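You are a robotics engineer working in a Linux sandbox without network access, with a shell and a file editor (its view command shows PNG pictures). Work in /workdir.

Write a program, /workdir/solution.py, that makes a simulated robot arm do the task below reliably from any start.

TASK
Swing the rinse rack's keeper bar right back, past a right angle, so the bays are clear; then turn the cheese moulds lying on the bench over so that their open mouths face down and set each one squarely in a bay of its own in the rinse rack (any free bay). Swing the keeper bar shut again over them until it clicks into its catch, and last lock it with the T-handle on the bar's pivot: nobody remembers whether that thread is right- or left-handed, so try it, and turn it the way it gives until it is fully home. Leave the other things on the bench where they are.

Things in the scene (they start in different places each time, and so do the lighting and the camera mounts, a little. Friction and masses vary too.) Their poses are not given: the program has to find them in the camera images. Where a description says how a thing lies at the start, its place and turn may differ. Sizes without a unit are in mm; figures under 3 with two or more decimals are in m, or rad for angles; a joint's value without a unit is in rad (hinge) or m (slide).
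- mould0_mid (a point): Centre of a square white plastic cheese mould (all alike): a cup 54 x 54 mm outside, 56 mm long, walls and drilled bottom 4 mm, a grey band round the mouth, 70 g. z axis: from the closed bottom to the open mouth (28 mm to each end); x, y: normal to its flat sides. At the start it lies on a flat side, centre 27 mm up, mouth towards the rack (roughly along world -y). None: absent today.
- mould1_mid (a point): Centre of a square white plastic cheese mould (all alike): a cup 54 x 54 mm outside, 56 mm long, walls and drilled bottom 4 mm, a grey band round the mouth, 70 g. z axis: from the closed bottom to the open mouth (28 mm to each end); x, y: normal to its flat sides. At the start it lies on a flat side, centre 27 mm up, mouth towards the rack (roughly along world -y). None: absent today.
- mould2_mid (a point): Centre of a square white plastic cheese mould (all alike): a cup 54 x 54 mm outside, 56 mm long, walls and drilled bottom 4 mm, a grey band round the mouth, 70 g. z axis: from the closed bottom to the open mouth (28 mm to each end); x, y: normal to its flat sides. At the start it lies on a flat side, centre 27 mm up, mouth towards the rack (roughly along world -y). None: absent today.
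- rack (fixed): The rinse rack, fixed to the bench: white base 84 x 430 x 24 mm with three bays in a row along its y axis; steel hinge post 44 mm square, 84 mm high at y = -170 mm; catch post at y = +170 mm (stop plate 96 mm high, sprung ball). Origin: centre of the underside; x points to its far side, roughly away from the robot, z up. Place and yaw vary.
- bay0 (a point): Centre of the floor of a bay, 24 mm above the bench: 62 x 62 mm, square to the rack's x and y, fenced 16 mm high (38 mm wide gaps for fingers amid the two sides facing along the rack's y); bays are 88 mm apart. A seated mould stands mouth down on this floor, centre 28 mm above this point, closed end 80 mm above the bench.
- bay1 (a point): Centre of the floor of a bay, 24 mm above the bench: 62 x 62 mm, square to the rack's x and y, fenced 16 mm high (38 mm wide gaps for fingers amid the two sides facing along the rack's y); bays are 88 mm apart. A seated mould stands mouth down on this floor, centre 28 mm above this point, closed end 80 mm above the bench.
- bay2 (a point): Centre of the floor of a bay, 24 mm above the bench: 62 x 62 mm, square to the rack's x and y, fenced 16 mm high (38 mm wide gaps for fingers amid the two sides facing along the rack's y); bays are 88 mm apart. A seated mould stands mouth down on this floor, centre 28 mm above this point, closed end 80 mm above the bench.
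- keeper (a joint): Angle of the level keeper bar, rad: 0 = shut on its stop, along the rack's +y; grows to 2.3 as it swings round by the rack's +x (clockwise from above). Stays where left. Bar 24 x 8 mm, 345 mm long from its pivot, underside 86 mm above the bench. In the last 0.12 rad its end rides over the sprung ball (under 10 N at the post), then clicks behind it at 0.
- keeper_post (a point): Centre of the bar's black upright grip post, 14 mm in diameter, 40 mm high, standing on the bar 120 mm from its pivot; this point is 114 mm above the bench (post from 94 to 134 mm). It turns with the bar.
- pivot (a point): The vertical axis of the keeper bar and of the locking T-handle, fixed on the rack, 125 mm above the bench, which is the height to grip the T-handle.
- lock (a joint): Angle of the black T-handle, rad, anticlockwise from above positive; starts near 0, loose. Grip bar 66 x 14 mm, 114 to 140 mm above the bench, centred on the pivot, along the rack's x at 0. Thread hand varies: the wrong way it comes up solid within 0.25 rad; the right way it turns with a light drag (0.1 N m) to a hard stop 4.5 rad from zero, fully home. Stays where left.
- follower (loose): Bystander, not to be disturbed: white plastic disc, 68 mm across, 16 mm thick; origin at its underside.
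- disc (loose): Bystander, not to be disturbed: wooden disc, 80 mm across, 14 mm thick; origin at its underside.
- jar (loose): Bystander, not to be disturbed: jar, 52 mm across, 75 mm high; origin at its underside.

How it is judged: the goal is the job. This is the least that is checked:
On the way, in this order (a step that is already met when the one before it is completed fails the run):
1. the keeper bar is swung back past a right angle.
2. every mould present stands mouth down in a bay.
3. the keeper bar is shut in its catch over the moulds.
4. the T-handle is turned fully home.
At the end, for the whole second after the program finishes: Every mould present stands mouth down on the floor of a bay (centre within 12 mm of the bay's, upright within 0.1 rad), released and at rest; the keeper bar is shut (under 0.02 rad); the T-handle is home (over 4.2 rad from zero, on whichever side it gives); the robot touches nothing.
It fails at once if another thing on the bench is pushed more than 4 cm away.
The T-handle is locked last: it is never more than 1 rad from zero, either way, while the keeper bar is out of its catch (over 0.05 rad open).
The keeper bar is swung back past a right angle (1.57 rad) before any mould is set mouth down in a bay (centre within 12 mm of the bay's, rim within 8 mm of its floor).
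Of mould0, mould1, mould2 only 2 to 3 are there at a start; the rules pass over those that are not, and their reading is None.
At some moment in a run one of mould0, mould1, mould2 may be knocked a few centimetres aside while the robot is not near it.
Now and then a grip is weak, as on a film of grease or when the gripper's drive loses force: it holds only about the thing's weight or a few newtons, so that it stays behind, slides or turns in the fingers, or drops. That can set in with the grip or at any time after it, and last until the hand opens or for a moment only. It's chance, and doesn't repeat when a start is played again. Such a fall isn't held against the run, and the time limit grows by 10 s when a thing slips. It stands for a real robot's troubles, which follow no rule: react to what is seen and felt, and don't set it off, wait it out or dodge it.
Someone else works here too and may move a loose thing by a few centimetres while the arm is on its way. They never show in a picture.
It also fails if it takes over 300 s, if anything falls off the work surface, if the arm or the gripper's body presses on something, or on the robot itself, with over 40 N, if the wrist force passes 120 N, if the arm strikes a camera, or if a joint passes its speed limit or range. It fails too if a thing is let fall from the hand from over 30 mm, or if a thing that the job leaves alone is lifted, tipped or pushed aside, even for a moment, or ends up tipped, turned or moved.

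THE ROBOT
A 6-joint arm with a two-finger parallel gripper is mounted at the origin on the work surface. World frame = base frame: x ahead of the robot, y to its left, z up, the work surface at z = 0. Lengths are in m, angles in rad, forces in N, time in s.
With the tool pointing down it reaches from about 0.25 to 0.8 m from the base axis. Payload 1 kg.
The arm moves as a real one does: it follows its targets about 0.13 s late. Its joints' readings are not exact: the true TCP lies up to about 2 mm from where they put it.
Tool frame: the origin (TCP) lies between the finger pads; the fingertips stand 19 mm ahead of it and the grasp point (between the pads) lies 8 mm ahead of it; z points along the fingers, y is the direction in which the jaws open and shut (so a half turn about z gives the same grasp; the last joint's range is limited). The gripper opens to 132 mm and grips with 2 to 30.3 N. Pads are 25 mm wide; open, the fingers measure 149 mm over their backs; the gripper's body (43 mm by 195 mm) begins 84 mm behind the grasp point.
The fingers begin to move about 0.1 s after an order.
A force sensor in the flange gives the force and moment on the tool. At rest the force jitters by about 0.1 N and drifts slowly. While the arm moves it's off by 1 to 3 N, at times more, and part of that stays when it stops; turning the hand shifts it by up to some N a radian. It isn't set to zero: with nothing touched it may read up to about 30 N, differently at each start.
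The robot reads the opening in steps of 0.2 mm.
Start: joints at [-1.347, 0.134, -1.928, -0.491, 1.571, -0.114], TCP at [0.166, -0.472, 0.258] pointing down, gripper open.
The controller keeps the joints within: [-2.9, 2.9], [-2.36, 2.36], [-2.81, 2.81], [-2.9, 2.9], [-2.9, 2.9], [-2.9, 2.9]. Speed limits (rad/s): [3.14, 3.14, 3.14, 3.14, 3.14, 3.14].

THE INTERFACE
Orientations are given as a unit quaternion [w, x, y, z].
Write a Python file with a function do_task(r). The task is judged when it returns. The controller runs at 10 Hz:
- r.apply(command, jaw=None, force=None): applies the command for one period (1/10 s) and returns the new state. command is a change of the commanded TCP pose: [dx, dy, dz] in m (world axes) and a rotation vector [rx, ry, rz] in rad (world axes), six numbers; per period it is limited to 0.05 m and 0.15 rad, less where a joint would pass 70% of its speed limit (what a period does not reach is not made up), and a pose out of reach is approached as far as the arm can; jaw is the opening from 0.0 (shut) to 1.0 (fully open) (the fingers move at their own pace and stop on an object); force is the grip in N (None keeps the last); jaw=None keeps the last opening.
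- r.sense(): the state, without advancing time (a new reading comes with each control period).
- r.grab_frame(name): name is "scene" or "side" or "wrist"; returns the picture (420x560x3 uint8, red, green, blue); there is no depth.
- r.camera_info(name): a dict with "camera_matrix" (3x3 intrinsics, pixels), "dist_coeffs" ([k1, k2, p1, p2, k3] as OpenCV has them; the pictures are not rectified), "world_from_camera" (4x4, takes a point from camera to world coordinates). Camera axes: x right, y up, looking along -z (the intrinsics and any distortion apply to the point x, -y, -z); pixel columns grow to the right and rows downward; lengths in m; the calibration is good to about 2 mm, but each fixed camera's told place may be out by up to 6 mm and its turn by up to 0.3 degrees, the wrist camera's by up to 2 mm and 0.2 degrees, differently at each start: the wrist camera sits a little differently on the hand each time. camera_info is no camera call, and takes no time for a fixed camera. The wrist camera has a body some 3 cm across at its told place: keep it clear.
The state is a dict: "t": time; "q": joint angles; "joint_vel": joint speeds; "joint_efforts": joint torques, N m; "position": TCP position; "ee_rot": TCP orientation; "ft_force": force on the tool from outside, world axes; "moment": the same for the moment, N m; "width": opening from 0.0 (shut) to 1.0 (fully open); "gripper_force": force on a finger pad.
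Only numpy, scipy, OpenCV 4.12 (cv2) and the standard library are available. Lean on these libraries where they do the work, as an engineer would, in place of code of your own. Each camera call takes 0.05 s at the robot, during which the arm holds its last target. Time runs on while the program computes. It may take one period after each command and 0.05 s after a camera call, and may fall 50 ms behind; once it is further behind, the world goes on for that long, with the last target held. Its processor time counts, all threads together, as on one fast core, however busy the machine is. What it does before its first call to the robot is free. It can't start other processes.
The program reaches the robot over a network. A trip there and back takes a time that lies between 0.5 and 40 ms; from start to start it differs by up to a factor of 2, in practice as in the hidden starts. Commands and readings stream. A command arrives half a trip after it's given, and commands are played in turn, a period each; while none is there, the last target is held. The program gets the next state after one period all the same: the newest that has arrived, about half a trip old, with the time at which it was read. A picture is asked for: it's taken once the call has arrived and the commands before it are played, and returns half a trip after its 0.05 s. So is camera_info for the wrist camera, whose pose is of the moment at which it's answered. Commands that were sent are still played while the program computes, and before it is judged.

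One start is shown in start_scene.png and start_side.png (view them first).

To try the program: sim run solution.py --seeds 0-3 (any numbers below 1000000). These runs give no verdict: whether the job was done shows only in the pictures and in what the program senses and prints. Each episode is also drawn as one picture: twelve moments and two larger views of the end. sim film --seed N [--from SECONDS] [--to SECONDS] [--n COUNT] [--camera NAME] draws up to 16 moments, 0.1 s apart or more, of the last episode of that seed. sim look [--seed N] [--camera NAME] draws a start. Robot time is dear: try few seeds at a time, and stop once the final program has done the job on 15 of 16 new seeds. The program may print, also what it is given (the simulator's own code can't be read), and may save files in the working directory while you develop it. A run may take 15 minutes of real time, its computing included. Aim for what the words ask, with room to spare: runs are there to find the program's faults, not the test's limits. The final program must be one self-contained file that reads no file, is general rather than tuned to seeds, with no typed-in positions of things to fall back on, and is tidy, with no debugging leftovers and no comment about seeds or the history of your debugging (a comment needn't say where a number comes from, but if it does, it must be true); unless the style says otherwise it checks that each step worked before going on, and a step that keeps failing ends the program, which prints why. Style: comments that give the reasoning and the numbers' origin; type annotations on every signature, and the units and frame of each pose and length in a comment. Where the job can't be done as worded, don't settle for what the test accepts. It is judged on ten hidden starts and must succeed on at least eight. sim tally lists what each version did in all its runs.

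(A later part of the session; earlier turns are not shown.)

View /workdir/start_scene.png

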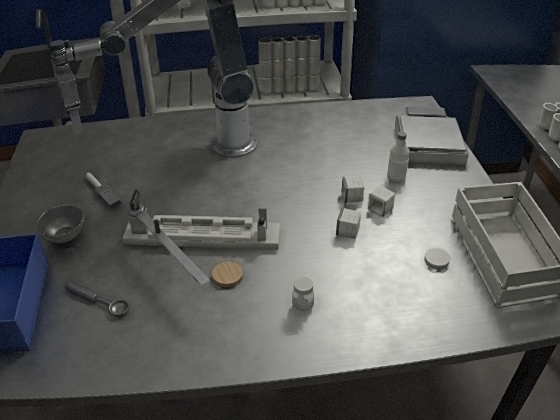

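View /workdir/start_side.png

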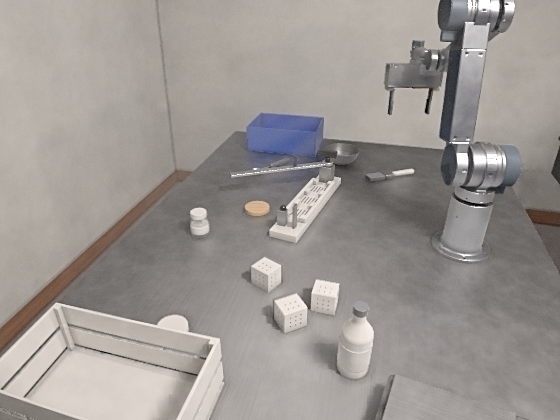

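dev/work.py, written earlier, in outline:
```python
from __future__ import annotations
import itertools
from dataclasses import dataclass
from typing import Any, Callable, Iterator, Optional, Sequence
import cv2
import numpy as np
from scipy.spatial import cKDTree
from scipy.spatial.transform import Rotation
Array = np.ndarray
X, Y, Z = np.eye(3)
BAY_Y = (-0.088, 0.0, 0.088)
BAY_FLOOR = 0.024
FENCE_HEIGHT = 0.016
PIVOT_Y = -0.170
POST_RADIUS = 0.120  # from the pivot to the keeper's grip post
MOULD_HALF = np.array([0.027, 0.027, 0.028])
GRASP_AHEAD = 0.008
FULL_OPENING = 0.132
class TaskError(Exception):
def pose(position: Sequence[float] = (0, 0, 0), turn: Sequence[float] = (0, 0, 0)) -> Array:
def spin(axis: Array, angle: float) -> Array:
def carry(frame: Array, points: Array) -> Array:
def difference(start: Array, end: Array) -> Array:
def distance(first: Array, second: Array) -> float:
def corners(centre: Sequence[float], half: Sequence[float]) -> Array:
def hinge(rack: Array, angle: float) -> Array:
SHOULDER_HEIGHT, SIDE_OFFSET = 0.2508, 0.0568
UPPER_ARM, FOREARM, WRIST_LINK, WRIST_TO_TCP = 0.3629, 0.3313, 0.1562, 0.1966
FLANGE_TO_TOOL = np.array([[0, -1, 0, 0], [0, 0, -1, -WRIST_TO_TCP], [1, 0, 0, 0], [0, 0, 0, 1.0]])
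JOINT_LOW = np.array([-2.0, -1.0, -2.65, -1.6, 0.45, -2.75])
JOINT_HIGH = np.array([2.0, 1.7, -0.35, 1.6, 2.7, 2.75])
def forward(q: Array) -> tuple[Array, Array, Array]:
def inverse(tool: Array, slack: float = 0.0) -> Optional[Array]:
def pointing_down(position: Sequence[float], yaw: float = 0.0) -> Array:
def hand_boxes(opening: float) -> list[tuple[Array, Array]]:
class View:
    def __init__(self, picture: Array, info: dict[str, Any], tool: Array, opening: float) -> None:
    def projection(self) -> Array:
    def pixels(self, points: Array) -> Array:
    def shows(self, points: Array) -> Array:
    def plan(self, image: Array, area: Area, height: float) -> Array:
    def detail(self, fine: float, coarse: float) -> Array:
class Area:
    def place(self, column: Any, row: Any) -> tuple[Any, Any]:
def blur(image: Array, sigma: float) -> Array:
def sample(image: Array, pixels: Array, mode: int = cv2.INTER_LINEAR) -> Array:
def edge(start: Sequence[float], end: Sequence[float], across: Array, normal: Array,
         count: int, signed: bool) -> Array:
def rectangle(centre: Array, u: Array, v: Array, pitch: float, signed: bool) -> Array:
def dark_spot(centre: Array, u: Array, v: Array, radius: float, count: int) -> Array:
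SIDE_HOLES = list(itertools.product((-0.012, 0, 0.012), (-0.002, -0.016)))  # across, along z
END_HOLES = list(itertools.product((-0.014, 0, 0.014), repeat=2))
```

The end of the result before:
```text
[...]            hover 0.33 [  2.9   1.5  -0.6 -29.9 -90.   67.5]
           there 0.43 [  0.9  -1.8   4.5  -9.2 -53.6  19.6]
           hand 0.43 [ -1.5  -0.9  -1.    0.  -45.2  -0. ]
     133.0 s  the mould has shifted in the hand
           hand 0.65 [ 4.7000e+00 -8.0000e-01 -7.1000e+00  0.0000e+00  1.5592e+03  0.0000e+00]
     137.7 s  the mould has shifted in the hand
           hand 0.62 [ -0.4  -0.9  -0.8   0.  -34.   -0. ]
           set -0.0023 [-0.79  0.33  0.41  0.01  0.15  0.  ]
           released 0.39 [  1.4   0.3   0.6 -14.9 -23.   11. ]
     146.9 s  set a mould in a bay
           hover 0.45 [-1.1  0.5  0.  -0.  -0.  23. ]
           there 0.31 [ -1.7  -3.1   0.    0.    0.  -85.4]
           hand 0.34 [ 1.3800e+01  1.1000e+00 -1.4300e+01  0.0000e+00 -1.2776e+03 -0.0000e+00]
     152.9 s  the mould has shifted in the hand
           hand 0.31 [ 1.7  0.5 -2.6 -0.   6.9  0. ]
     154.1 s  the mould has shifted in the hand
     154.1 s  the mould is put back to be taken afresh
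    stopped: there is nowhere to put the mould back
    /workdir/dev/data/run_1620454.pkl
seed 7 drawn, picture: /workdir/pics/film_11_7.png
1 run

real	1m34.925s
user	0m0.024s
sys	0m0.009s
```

```bash
cd /workdir; cat > dev/fr.py <<'E'
import pickle,cv2,numpy as np,sys
log,fr,sc,ce=pickle.load(open(sys.argv[1],'rb'))
ims=[]
for i,f in enumerate(fr):
    if float(sys.argv[2])<=f[3]['t']<=float(sys.argv[3]):
        im=f[1][...,::-1].copy();cv2.putText(im,'%d %.1f'%(i,f[3]['t']),(5,20),0,.7,(0,255,255),2);ims.append(im)
ims=ims[:16]
while len(ims)%4: ims.append(ims[0]*0)
cv2.imwrite('dev/a.png',cv2.resize(np.vstack([np.hstack(ims[i:i+4]) for i in range(0,len(ims),4)]),None,fx=.8,fy=.8,interpolation=cv2.INTER_AREA))
E
python3 dev/fr.py dev/data/run_1620454.pkl 56 104
```

View /workdir/dev/a.png

View /workdir/pics/film_11_7.png

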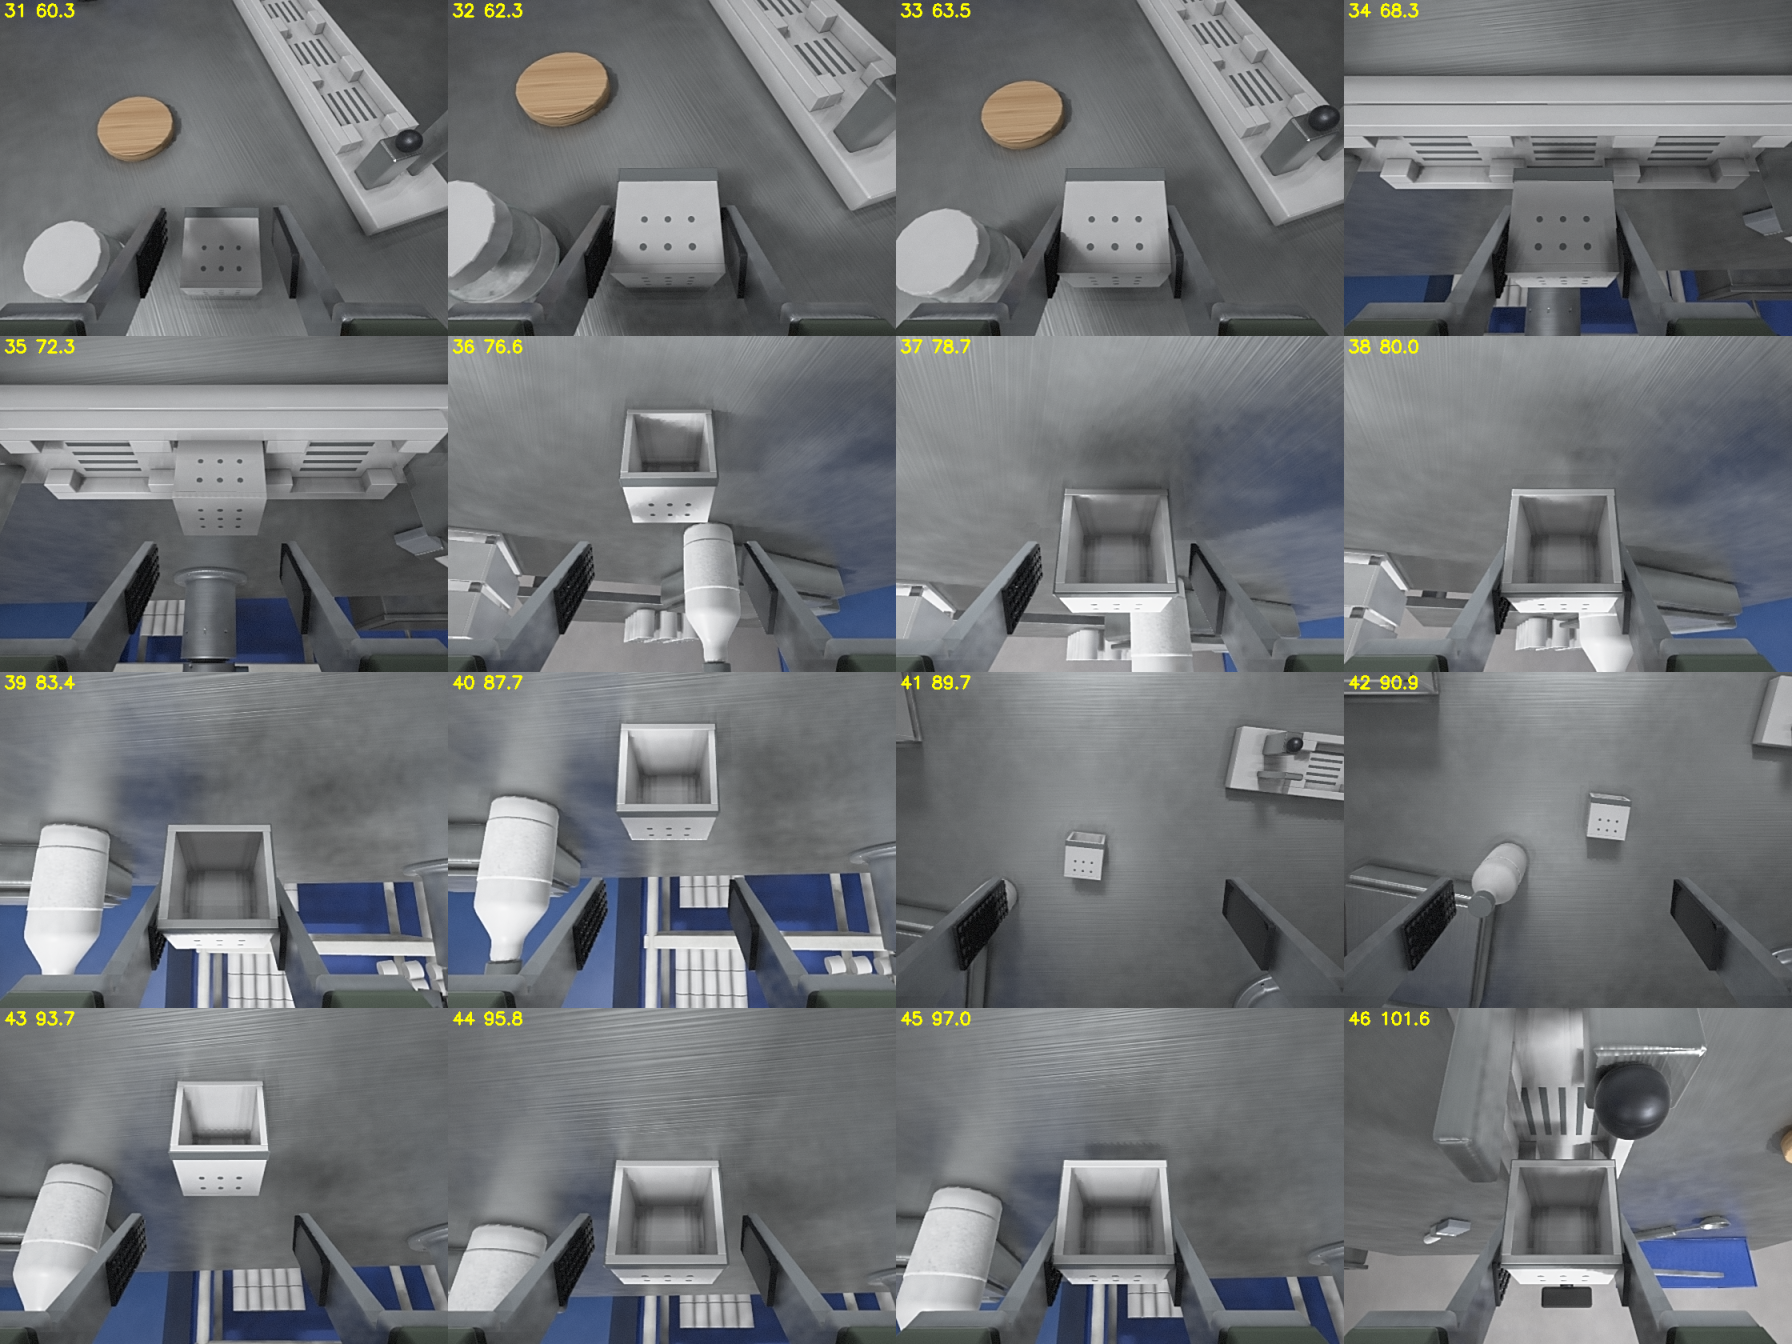

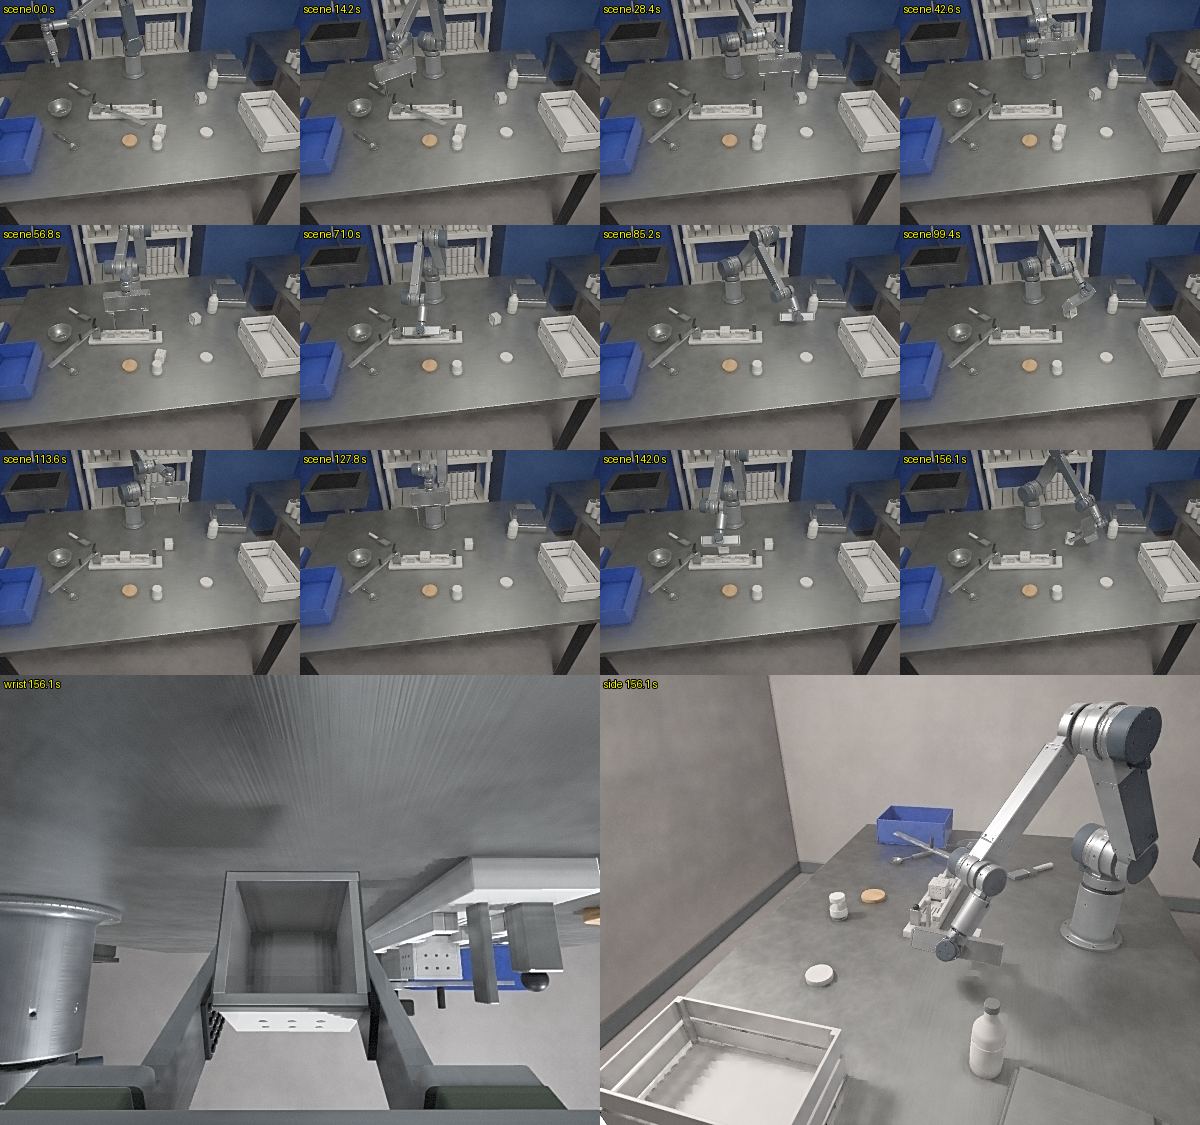

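```bash
cd /workdir; cat > dev/ld.py <<'E'
import sys,pickle,glob,time
from work import *
import work
cv2.setNumThreads(1)
np.set_printoptions(suppress=True,linewidth=170)
def tool(s):
    T=np.eye(4);T[:3,:3]=Rotation.from_quat(np.roll(s['ee_rot'],-1)).as_matrix();T[:3,3]=s['position'];return T
def load(f):
    log,fr,sc,ce=pickle.load(open(f,'rb'))
    vs=[View(x[1],x[2],tool(x[3]),x[3]['width']*.132) for x in fr]
    for v,x in zip(vs,fr): v.camera[:3,3]+=v.tool[:3,:3]@ce; v.t=x[3]['t']
    S=Scene(sc['rack'],sc['camera']);S.__dict__.update(sc)
    return log,vs,S
def cmap(c,S=None):
    im=np.zeros((1150,850),np.uint8)
    for x,y,z in c[np.argsort(c[:,2])]: cv2.circle(im,(int((x-.05)*1e3),int((y+.4)*1e3)),4,int(min(255,30+z*1000)),-1)
    im=cv2.applyColorMap(im,cv2.COLORMAP_TURBO)*(im>0)[...,None]
    if S:
        for x,y,z in S.fixtures(): cv2.circle(im,(int((x-.05)*1e3),int((y+.4)*1e3)),1,(160,160,160),-1)
    return im
E
cat > dev/t2.py <<'E'
from ld import *
log,vs,S=load('dev/data/run_1620454.pkl')
a=Area((0.40,0.48),(-0.12,-0.04),0.0002)
ims=[np.uint8(np.clip(np.exp(v.plan(v.image,a,0.080))-10,0,255)) for v in vs if 118.9<v.t<122 or 72<v.t<73]
im=cv2.cvtColor(np.vstack(ims),cv2.COLOR_GRAY2BGR)[:1150]
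im=np.vstack([im,np.zeros((1150-len(im),im.shape[1],3),np.uint8)])
cv2.imwrite('dev/a.png',np.hstack([im,cmap(S.clutter,S)]))
for s in log:
    if 13<s['t']<20 or 62.3<s['t']<63.6 or 69.5<s['t']<71.5: print(round(s['t'],1),s['position'].round(4),s['ft_force'].round(1),s['moment'].round(2),round(s['width']*132,1),round(s['gripper_force'],1))
E
python3 dev/t2.py
```

View /workdir/dev/a.png

```text
13.1 [ 0.512  -0.1637  0.2606] [-1.8 -7.   1.3] [-0.14  0.02 -0.04] 132.1 0.0
13.2 [ 0.5162 -0.1699  0.2617] [-2.3 -5.9  1. ] [-0.14  0.03 -0.04] 132.1 0.0
13.3 [ 0.5199 -0.1755  0.2625] [-1.8 -6.5  0. ] [-0.15  0.04 -0.02] 132.1 0.0
13.4 [ 0.5231 -0.1805  0.2633] [-2.1 -7.6  1.1] [-0.14  0.04 -0.02] 132.1 0.0
13.5 [ 0.5257 -0.1848  0.2639] [-2.2 -7.   0.3] [-0.15  0.06 -0.01] 132.1 0.0
13.6 [ 0.5278 -0.1882  0.2643] [-2.7 -7.   0.6] [-0.14  0.05 -0.  ] 132.1 0.0
13.7 [ 0.5293 -0.1908  0.2647] [-3.1 -7.3  0.2] [-0.15  0.06  0.  ] 132.1 0.0
13.8 [ 0.5302 -0.1924  0.2649] [-2.8 -7.1  0.8] [-0.15  0.07 -0.01] 132.1 0.0
13.9 [ 0.5307 -0.1934  0.2653] [-3.  -6.7  0.5] [-0.16  0.06  0.  ] 132.1 0.0
14.0 [ 0.5307 -0.1938  0.2657] [-2.9 -6.8  0.4] [-0.15  0.07  0.  ] 132.1 0.0
14.1 [ 0.5307 -0.194   0.2658] [-3.  -6.6  0.6] [-0.14  0.06 -0.  ] 132.1 0.0
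14.2 [ 0.5307 -0.1942  0.2659] [-3.1 -6.8  0.8] [-0.15  0.07  0.01] 132.1 0.0
14.3 [ 0.5307 -0.1942  0.2659] [-3.3 -6.7  0.7] [-0.15  0.07 -0.  ] 117.1 0.0
14.4 [ 0.531  -0.1944  0.2648] [-2.4 -6.7  1.5] [-0.16  0.03  0.  ] 93.9 0.0
14.5 [ 0.5269 -0.1922  0.2548] [-3.2 -7.1  0.7] [-0.17  0.06  0.  ] 69.9 0.0
14.6 [ 0.5214 -0.1867  0.2394] [-3.6 -7.   0. ] [-0.17  0.07  0.01] 53.0 0.0
14.7 [ 0.5152 -0.1793  0.2209] [-3.6 -7.2  1.8] [-0.17  0.07  0.02] 50.4 0.0
14.8 [ 0.5086 -0.1716  0.2019] [-3.2 -6.6  1.4] [-0.16  0.08  0.03] 50.0 0.0
14.9 [ 0.5027 -0.1647  0.1852] [-3.9 -7.   3.4] [-0.16  0.09  0.05] 50.0 0.0
15.0 [ 0.4984 -0.1598  0.1733] [-3.7 -8.6  0.5] [-0.16  0.1   0.05] 50.0 0.0
15.1 [ 0.4967 -0.1574  0.168 ] [-3.6 -8.3  1. ] [-0.18  0.11  0.06] 50.0 0.0
15.2 [ 0.4969 -0.1562  0.1673] [-3.6 -8.4  1. ] [-0.18  0.1   0.06] 50.0 0.0
15.3 [ 0.4971 -0.1554  0.1672] [-3.7 -8.5  1.3] [-0.18  0.08  0.06] 50.0 0.0
15.4 [ 0.497  -0.1548  0.1669] [-4.  -8.3  0.8] [-0.18  0.1   0.06] 50.0 0.0
15.5 [ 0.4968 -0.1542  0.1666] [-4.2 -8.1  1. ] [-0.18  0.1   0.06] 50.0 0.0
15.6 [ 0.4967 -0.1534  0.1663] [-4.5 -8.6  0.7] [-0.18  0.09  0.06] 50.0 0.0
15.7 [ 0.4965 -0.153   0.1658] [-3.9 -8.6  1. ] [-0.18  0.1   0.06] 50.0 0.0
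15.8 [ 0.4966 -0.153   0.163 ] [-3.8 -8.1  1. ] [-0.17  0.09  0.06] 50.0 0.0
15.9 [ 0.4963 -0.1528  0.1579] [-3.7 -8.1  0.9] [-0.17  0.08  0.06] 50.0 0.0
16.0 [ 0.4962 -0.1528  0.153 ] [-5.  -8.1  1.5] [-0.18  0.1   0.06] 50.0 0.0
16.1 [ 0.4962 -0.1528  0.1485] [-4.1 -7.6  1.6] [-0.17  0.1   0.06] 50.0 0.0
16.2 [ 0.4963 -0.1528  0.144 ] [-4.1 -8.3  0.6] [-0.17  0.09  0.06] 50.0 0.0
16.3 [ 0.4963 -0.1528  0.1395] [-4.2 -8.2  0.7] [-0.18  0.09  0.06] 50.0 0.0
16.4 [ 0.4963 -0.1528  0.135 ] [-3.9 -8.2  1.2] [-0.18  0.09  0.06] 50.0 0.0
16.5 [ 0.4963 -0.1528  0.1304] [-3.9 -8.1  1.6] [-0.17  0.1   0.05] 50.0 0.0
16.6 [ 0.4961 -0.1527  0.1262] [-3.8 -8.4  0.5] [-0.18  0.09  0.06] 50.0 0.0
16.7 [ 0.496  -0.1526  0.125 ] [-3.9 -8.2  0.9] [-0.18  0.09  0.06] 50.0 0.0
16.8 [ 0.4962 -0.1527  0.1251] [-3.7 -8.1  1. ] [-0.18  0.09  0.06] 50.0 0.0
16.9 [ 0.4963 -0.1527  0.1252] [-4.  -8.2  0.8] [-0.18  0.09  0.06] 50.0 0.0
17.0 [ 0.4963 -0.1527  0.1252] [-3.9 -8.4  1.1] [-0.18  0.09  0.05] 50.0 0.0
17.1 [ 0.4963 -0.1527  0.1252] [-3.8 -8.4  0.8] [-0.18  0.09  0.05] 50.0 0.0
17.2 [ 0.4963 -0.1527  0.1252] [-3.6 -8.4  1.1] [-0.18  0.08  0.05] 34.9 0.0
17.3 [ 0.4963 -0.1527  0.1252] [-11.3  -4.9  -0.1] [0.81 1.82 0.08] 13.6 12.2
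17.4 [ 0.4963 -0.1527  0.1252] [-5.4 -9.5  2. ] [-0.4   0.32  0.09] 13.6 12.0
17.5 [ 0.4963 -0.1527  0.1252] [-5.4 -9.5  1.5] [-0.41  0.3   0.1 ] 13.6 12.0
17.6 [ 0.4963 -0.1527  0.1252] [-5.4 -9.2  1.9] [-0.4   0.34  0.17] 13.6 12.0
17.7 [ 0.4975 -0.1536  0.1252] [ -7.5 -12.    0.7] [-0.92  0.71  0.21] 13.6 12.0
17.8 [ 0.5002 -0.1558  0.1252] [ -7.9 -12.2  -0.1] [-0.96  0.82  0.17] 13.6 12.0
17.9 [ 0.5037 -0.1588  0.1252] [ -7.7 -10.8   1. ] [-0.88  0.84  0.18] 13.6 12.0
18.0 [ 0.5078 -0.1628  0.1253] [ -7.7 -11.3   2.9] [-0.82  0.87  0.17] 13.6 12.0
18.1 [ 0.5125 -0.1678  0.1253] [ -8.7 -10.4   1.5] [-0.76  0.9   0.17] 13.6 12.0
18.2 [ 0.5176 -0.1739  0.1253] [ -7.7 -10.8   2.9] [-0.7   0.94  0.16] 13.6 12.0
18.3 [ 0.5228 -0.1811  0.1253] [-9.4 -9.5  2.3] [-0.61  0.96  0.16] 13.6 12.0
18.4 [ 0.5278 -0.1894  0.1253] [-8.7 -8.5  2.9] [-0.54  0.99  0.15] 13.6 12.0
18.5 [ 0.5324 -0.1986  0.1253] [-7.5 -8.3  3.8] [-0.45  1.    0.14] 13.6 12.0
18.6 [ 0.5363 -0.2087  0.1253] [-7.1 -7.5  2.4] [-0.35  1.01  0.14] 13.6 12.0
18.7 [ 0.5395 -0.2195  0.1254] [-8.2 -6.8  3.4] [-0.26  0.98  0.13] 13.6 12.0
18.8 [ 0.5416 -0.2306  0.1254] [-6.  -6.2  4.9] [-0.17  0.94  0.12] 13.6 12.0
18.9 [ 0.5426 -0.2419  0.1254] [-7.  -4.4  5. ] [-0.07  0.88  0.1 ] 13.6 12.0
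19.0 [ 0.5426 -0.2532  0.1254] [-4.2 -4.8  2. ] [-0.04  0.76  0.1 ] 13.6 12.0
19.1 [ 0.5416 -0.264   0.1254] [-2.4 -5.2  2.5] [0.   0.67 0.1 ] 13.6 12.0
19.2 [ 0.5397 -0.2743  0.1254] [-1.8 -6.1  2.1] [0.03 0.51 0.09] 13.6 12.0
19.3 [ 0.5371 -0.2838  0.1254] [-2.1 -6.1  1.4] [-0.    0.35  0.09] 13.6 12.0
19.4 [ 0.534  -0.2924  0.1254] [-1.7 -6.4  0.9] [-0.06  0.2   0.1 ] 13.6 12.0
19.5 [ 0.5307 -0.2999  0.1255] [-0.8 -5.3 -0.1] [-0.13  0.04  0.09] 13.6 12.0
19.6 [ 0.5273 -0.3064  0.1255] [ 1.2 -6.5  0. ] [-0.21 -0.1   0.08] 13.6 12.0
19.7 [ 0.5241 -0.3117  0.1254] [-0.1 -6.1  1.2] [-0.04  0.18  0.08] 13.6 12.0
19.8 [ 0.5214 -0.3159  0.1254] [-4.4 -2.6  5.5] [0.51 0.92 0.04] 13.6 12.0
19.9 [ 0.5194 -0.3189  0.1253] [-8.9  1.7 10.3] [ 1.23  1.77 -0.01] 13.6 12.0
62.4 [0.6395 0.1046 0.0408] [ 3.7 -9.4 -0.1] [ 0.29 -0.2   0.1 ] 64.1 0.0
62.5 [0.6395 0.1047 0.0408] [ 3.5 -9.3 -0.2] [ 0.31 -0.22  0.11] 53.9 30.0
62.6 [0.6395 0.1047 0.0408] [ 3.5 -9.4 -0.2] [ 0.29 -0.22  0.1 ] 53.9 30.0
62.7 [0.6395 0.1047 0.0408] [ 3.7 -9.3 -0.4] [ 0.29 -0.21  0.1 ] 53.9 30.0
62.8 [0.6395 0.1047 0.0408] [ 3.6 -9.3 -0.4] [ 0.29 -0.21  0.1 ] 53.9 30.0
62.9 [0.6388 0.1045 0.0413] [ 3.3 -9.3 -1.4] [ 0.42 -0.25  0.09] 53.9 30.0
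63.0 [0.6379 0.1043 0.048 ] [ 3.9 -9.4 -2. ] [ 0.42 -0.25  0.11] 53.9 30.0
63.1 [0.6378 0.1042 0.0591] [ 3.8 -9.7 -1.7] [ 0.39 -0.24  0.09] 53.9 30.0
63.2 [0.6389 0.1045 0.0697] [  3.5 -10.5  -2.5] [ 0.37 -0.23  0.1 ] 53.9 30.0
63.3 [0.6397 0.1047 0.0752] [ 3.7 -9.1 -0.8] [ 0.36 -0.24  0.1 ] 53.9 30.0
63.4 [0.6394 0.1047 0.0757] [ 3.3 -9.4 -1.5] [ 0.39 -0.24  0.1 ] 53.9 30.0
63.5 [0.6393 0.1046 0.0757] [ 3.5 -9.5 -1.3] [ 0.39 -0.24  0.1 ] 53.9 30.0
69.5 [ 0.4546 -0.0808  0.0784] [ 1.6 -6.9 -0.1] [-0.21 -0.54  0.04] 53.9 30.0
69.6 [ 0.4545 -0.0808  0.0772] [ 1.6 -6.6 -0.5] [-0.21 -0.53  0.04] 53.9 30.0
69.7 [ 0.4545 -0.0809  0.076 ] [ 1.4 -6.9  0.2] [-0.21 -0.53  0.05] 53.9 30.0
69.8 [ 0.4545 -0.0809  0.0749] [ 1.5 -6.5 -0.2] [-0.2  -0.53  0.04] 53.9 30.0
69.9 [ 0.4546 -0.0809  0.0735] [ 1.4 -6.9 -0.3] [-0.2  -0.52  0.05] 53.9 30.0
70.0 [ 0.4546 -0.0809  0.0713] [ 1.5 -6.7 -0.1] [-0.21 -0.53  0.05] 53.9 30.0
70.1 [ 0.4545 -0.0809  0.0685] [ 1.2 -6.3  0. ] [-0.2  -0.53  0.04] 53.9 30.0
70.2 [ 0.4543 -0.0808  0.066 ] [ 1.6 -6.9 -0.4] [-0.2  -0.54  0.04] 53.9 30.0
70.3 [ 0.4543 -0.0808  0.0647] [ 1.3 -6.5 -0.2] [-0.21 -0.53  0.04] 53.9 30.0
70.4 [ 0.4545 -0.0809  0.0639] [ 1.1 -6.7 -0.3] [-0.2  -0.53  0.04] 53.9 30.0
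70.5 [ 0.4545 -0.0809  0.0631] [ 1.  -6.4 -0.1] [-0.19 -0.53  0.04] 53.9 30.0
70.6 [ 0.4545 -0.0809  0.0622] [ 1.6 -6.8 -0.2] [-0.2  -0.54  0.04] 53.9 30.0
70.7 [ 0.4545 -0.0809  0.0614] [ 0.1 -5.5  6.3] [-0.1   0.47 -0.1 ] 53.9 30.0
70.8 [ 0.4545 -0.0809  0.0614] [-0.3 -5.   8.6] [-0.07  0.76 -0.15] 53.9 30.0
70.9 [ 0.4545 -0.0809  0.0614] [-0.2 -4.8  8.8] [-0.02  0.76 -0.18] 53.9 30.0
71.0 [ 0.4544 -0.0809  0.0612] [ 1.  -6.2  0.2] [-0.18 -0.43  0.03] 68.0 0.0
71.1 [ 0.4544 -0.081   0.0613] [ 1.7 -6.4  0.8] [-0.18 -0.44  0.04] 73.3 0.0
71.2 [ 0.4544 -0.081   0.0613] [ 1.3 -6.4  0.7] [-0.19 -0.42  0.04] 73.8 0.0
71.3 [ 0.4544 -0.081   0.0613] [ 1.1 -6.4  0.6] [-0.19 -0.43  0.04] 74.0 0.0
71.4 [ 0.4544 -0.081   0.0613] [ 1.5 -6.4  0.5] [-0.19 -0.44  0.04] 74.0 0.0
```

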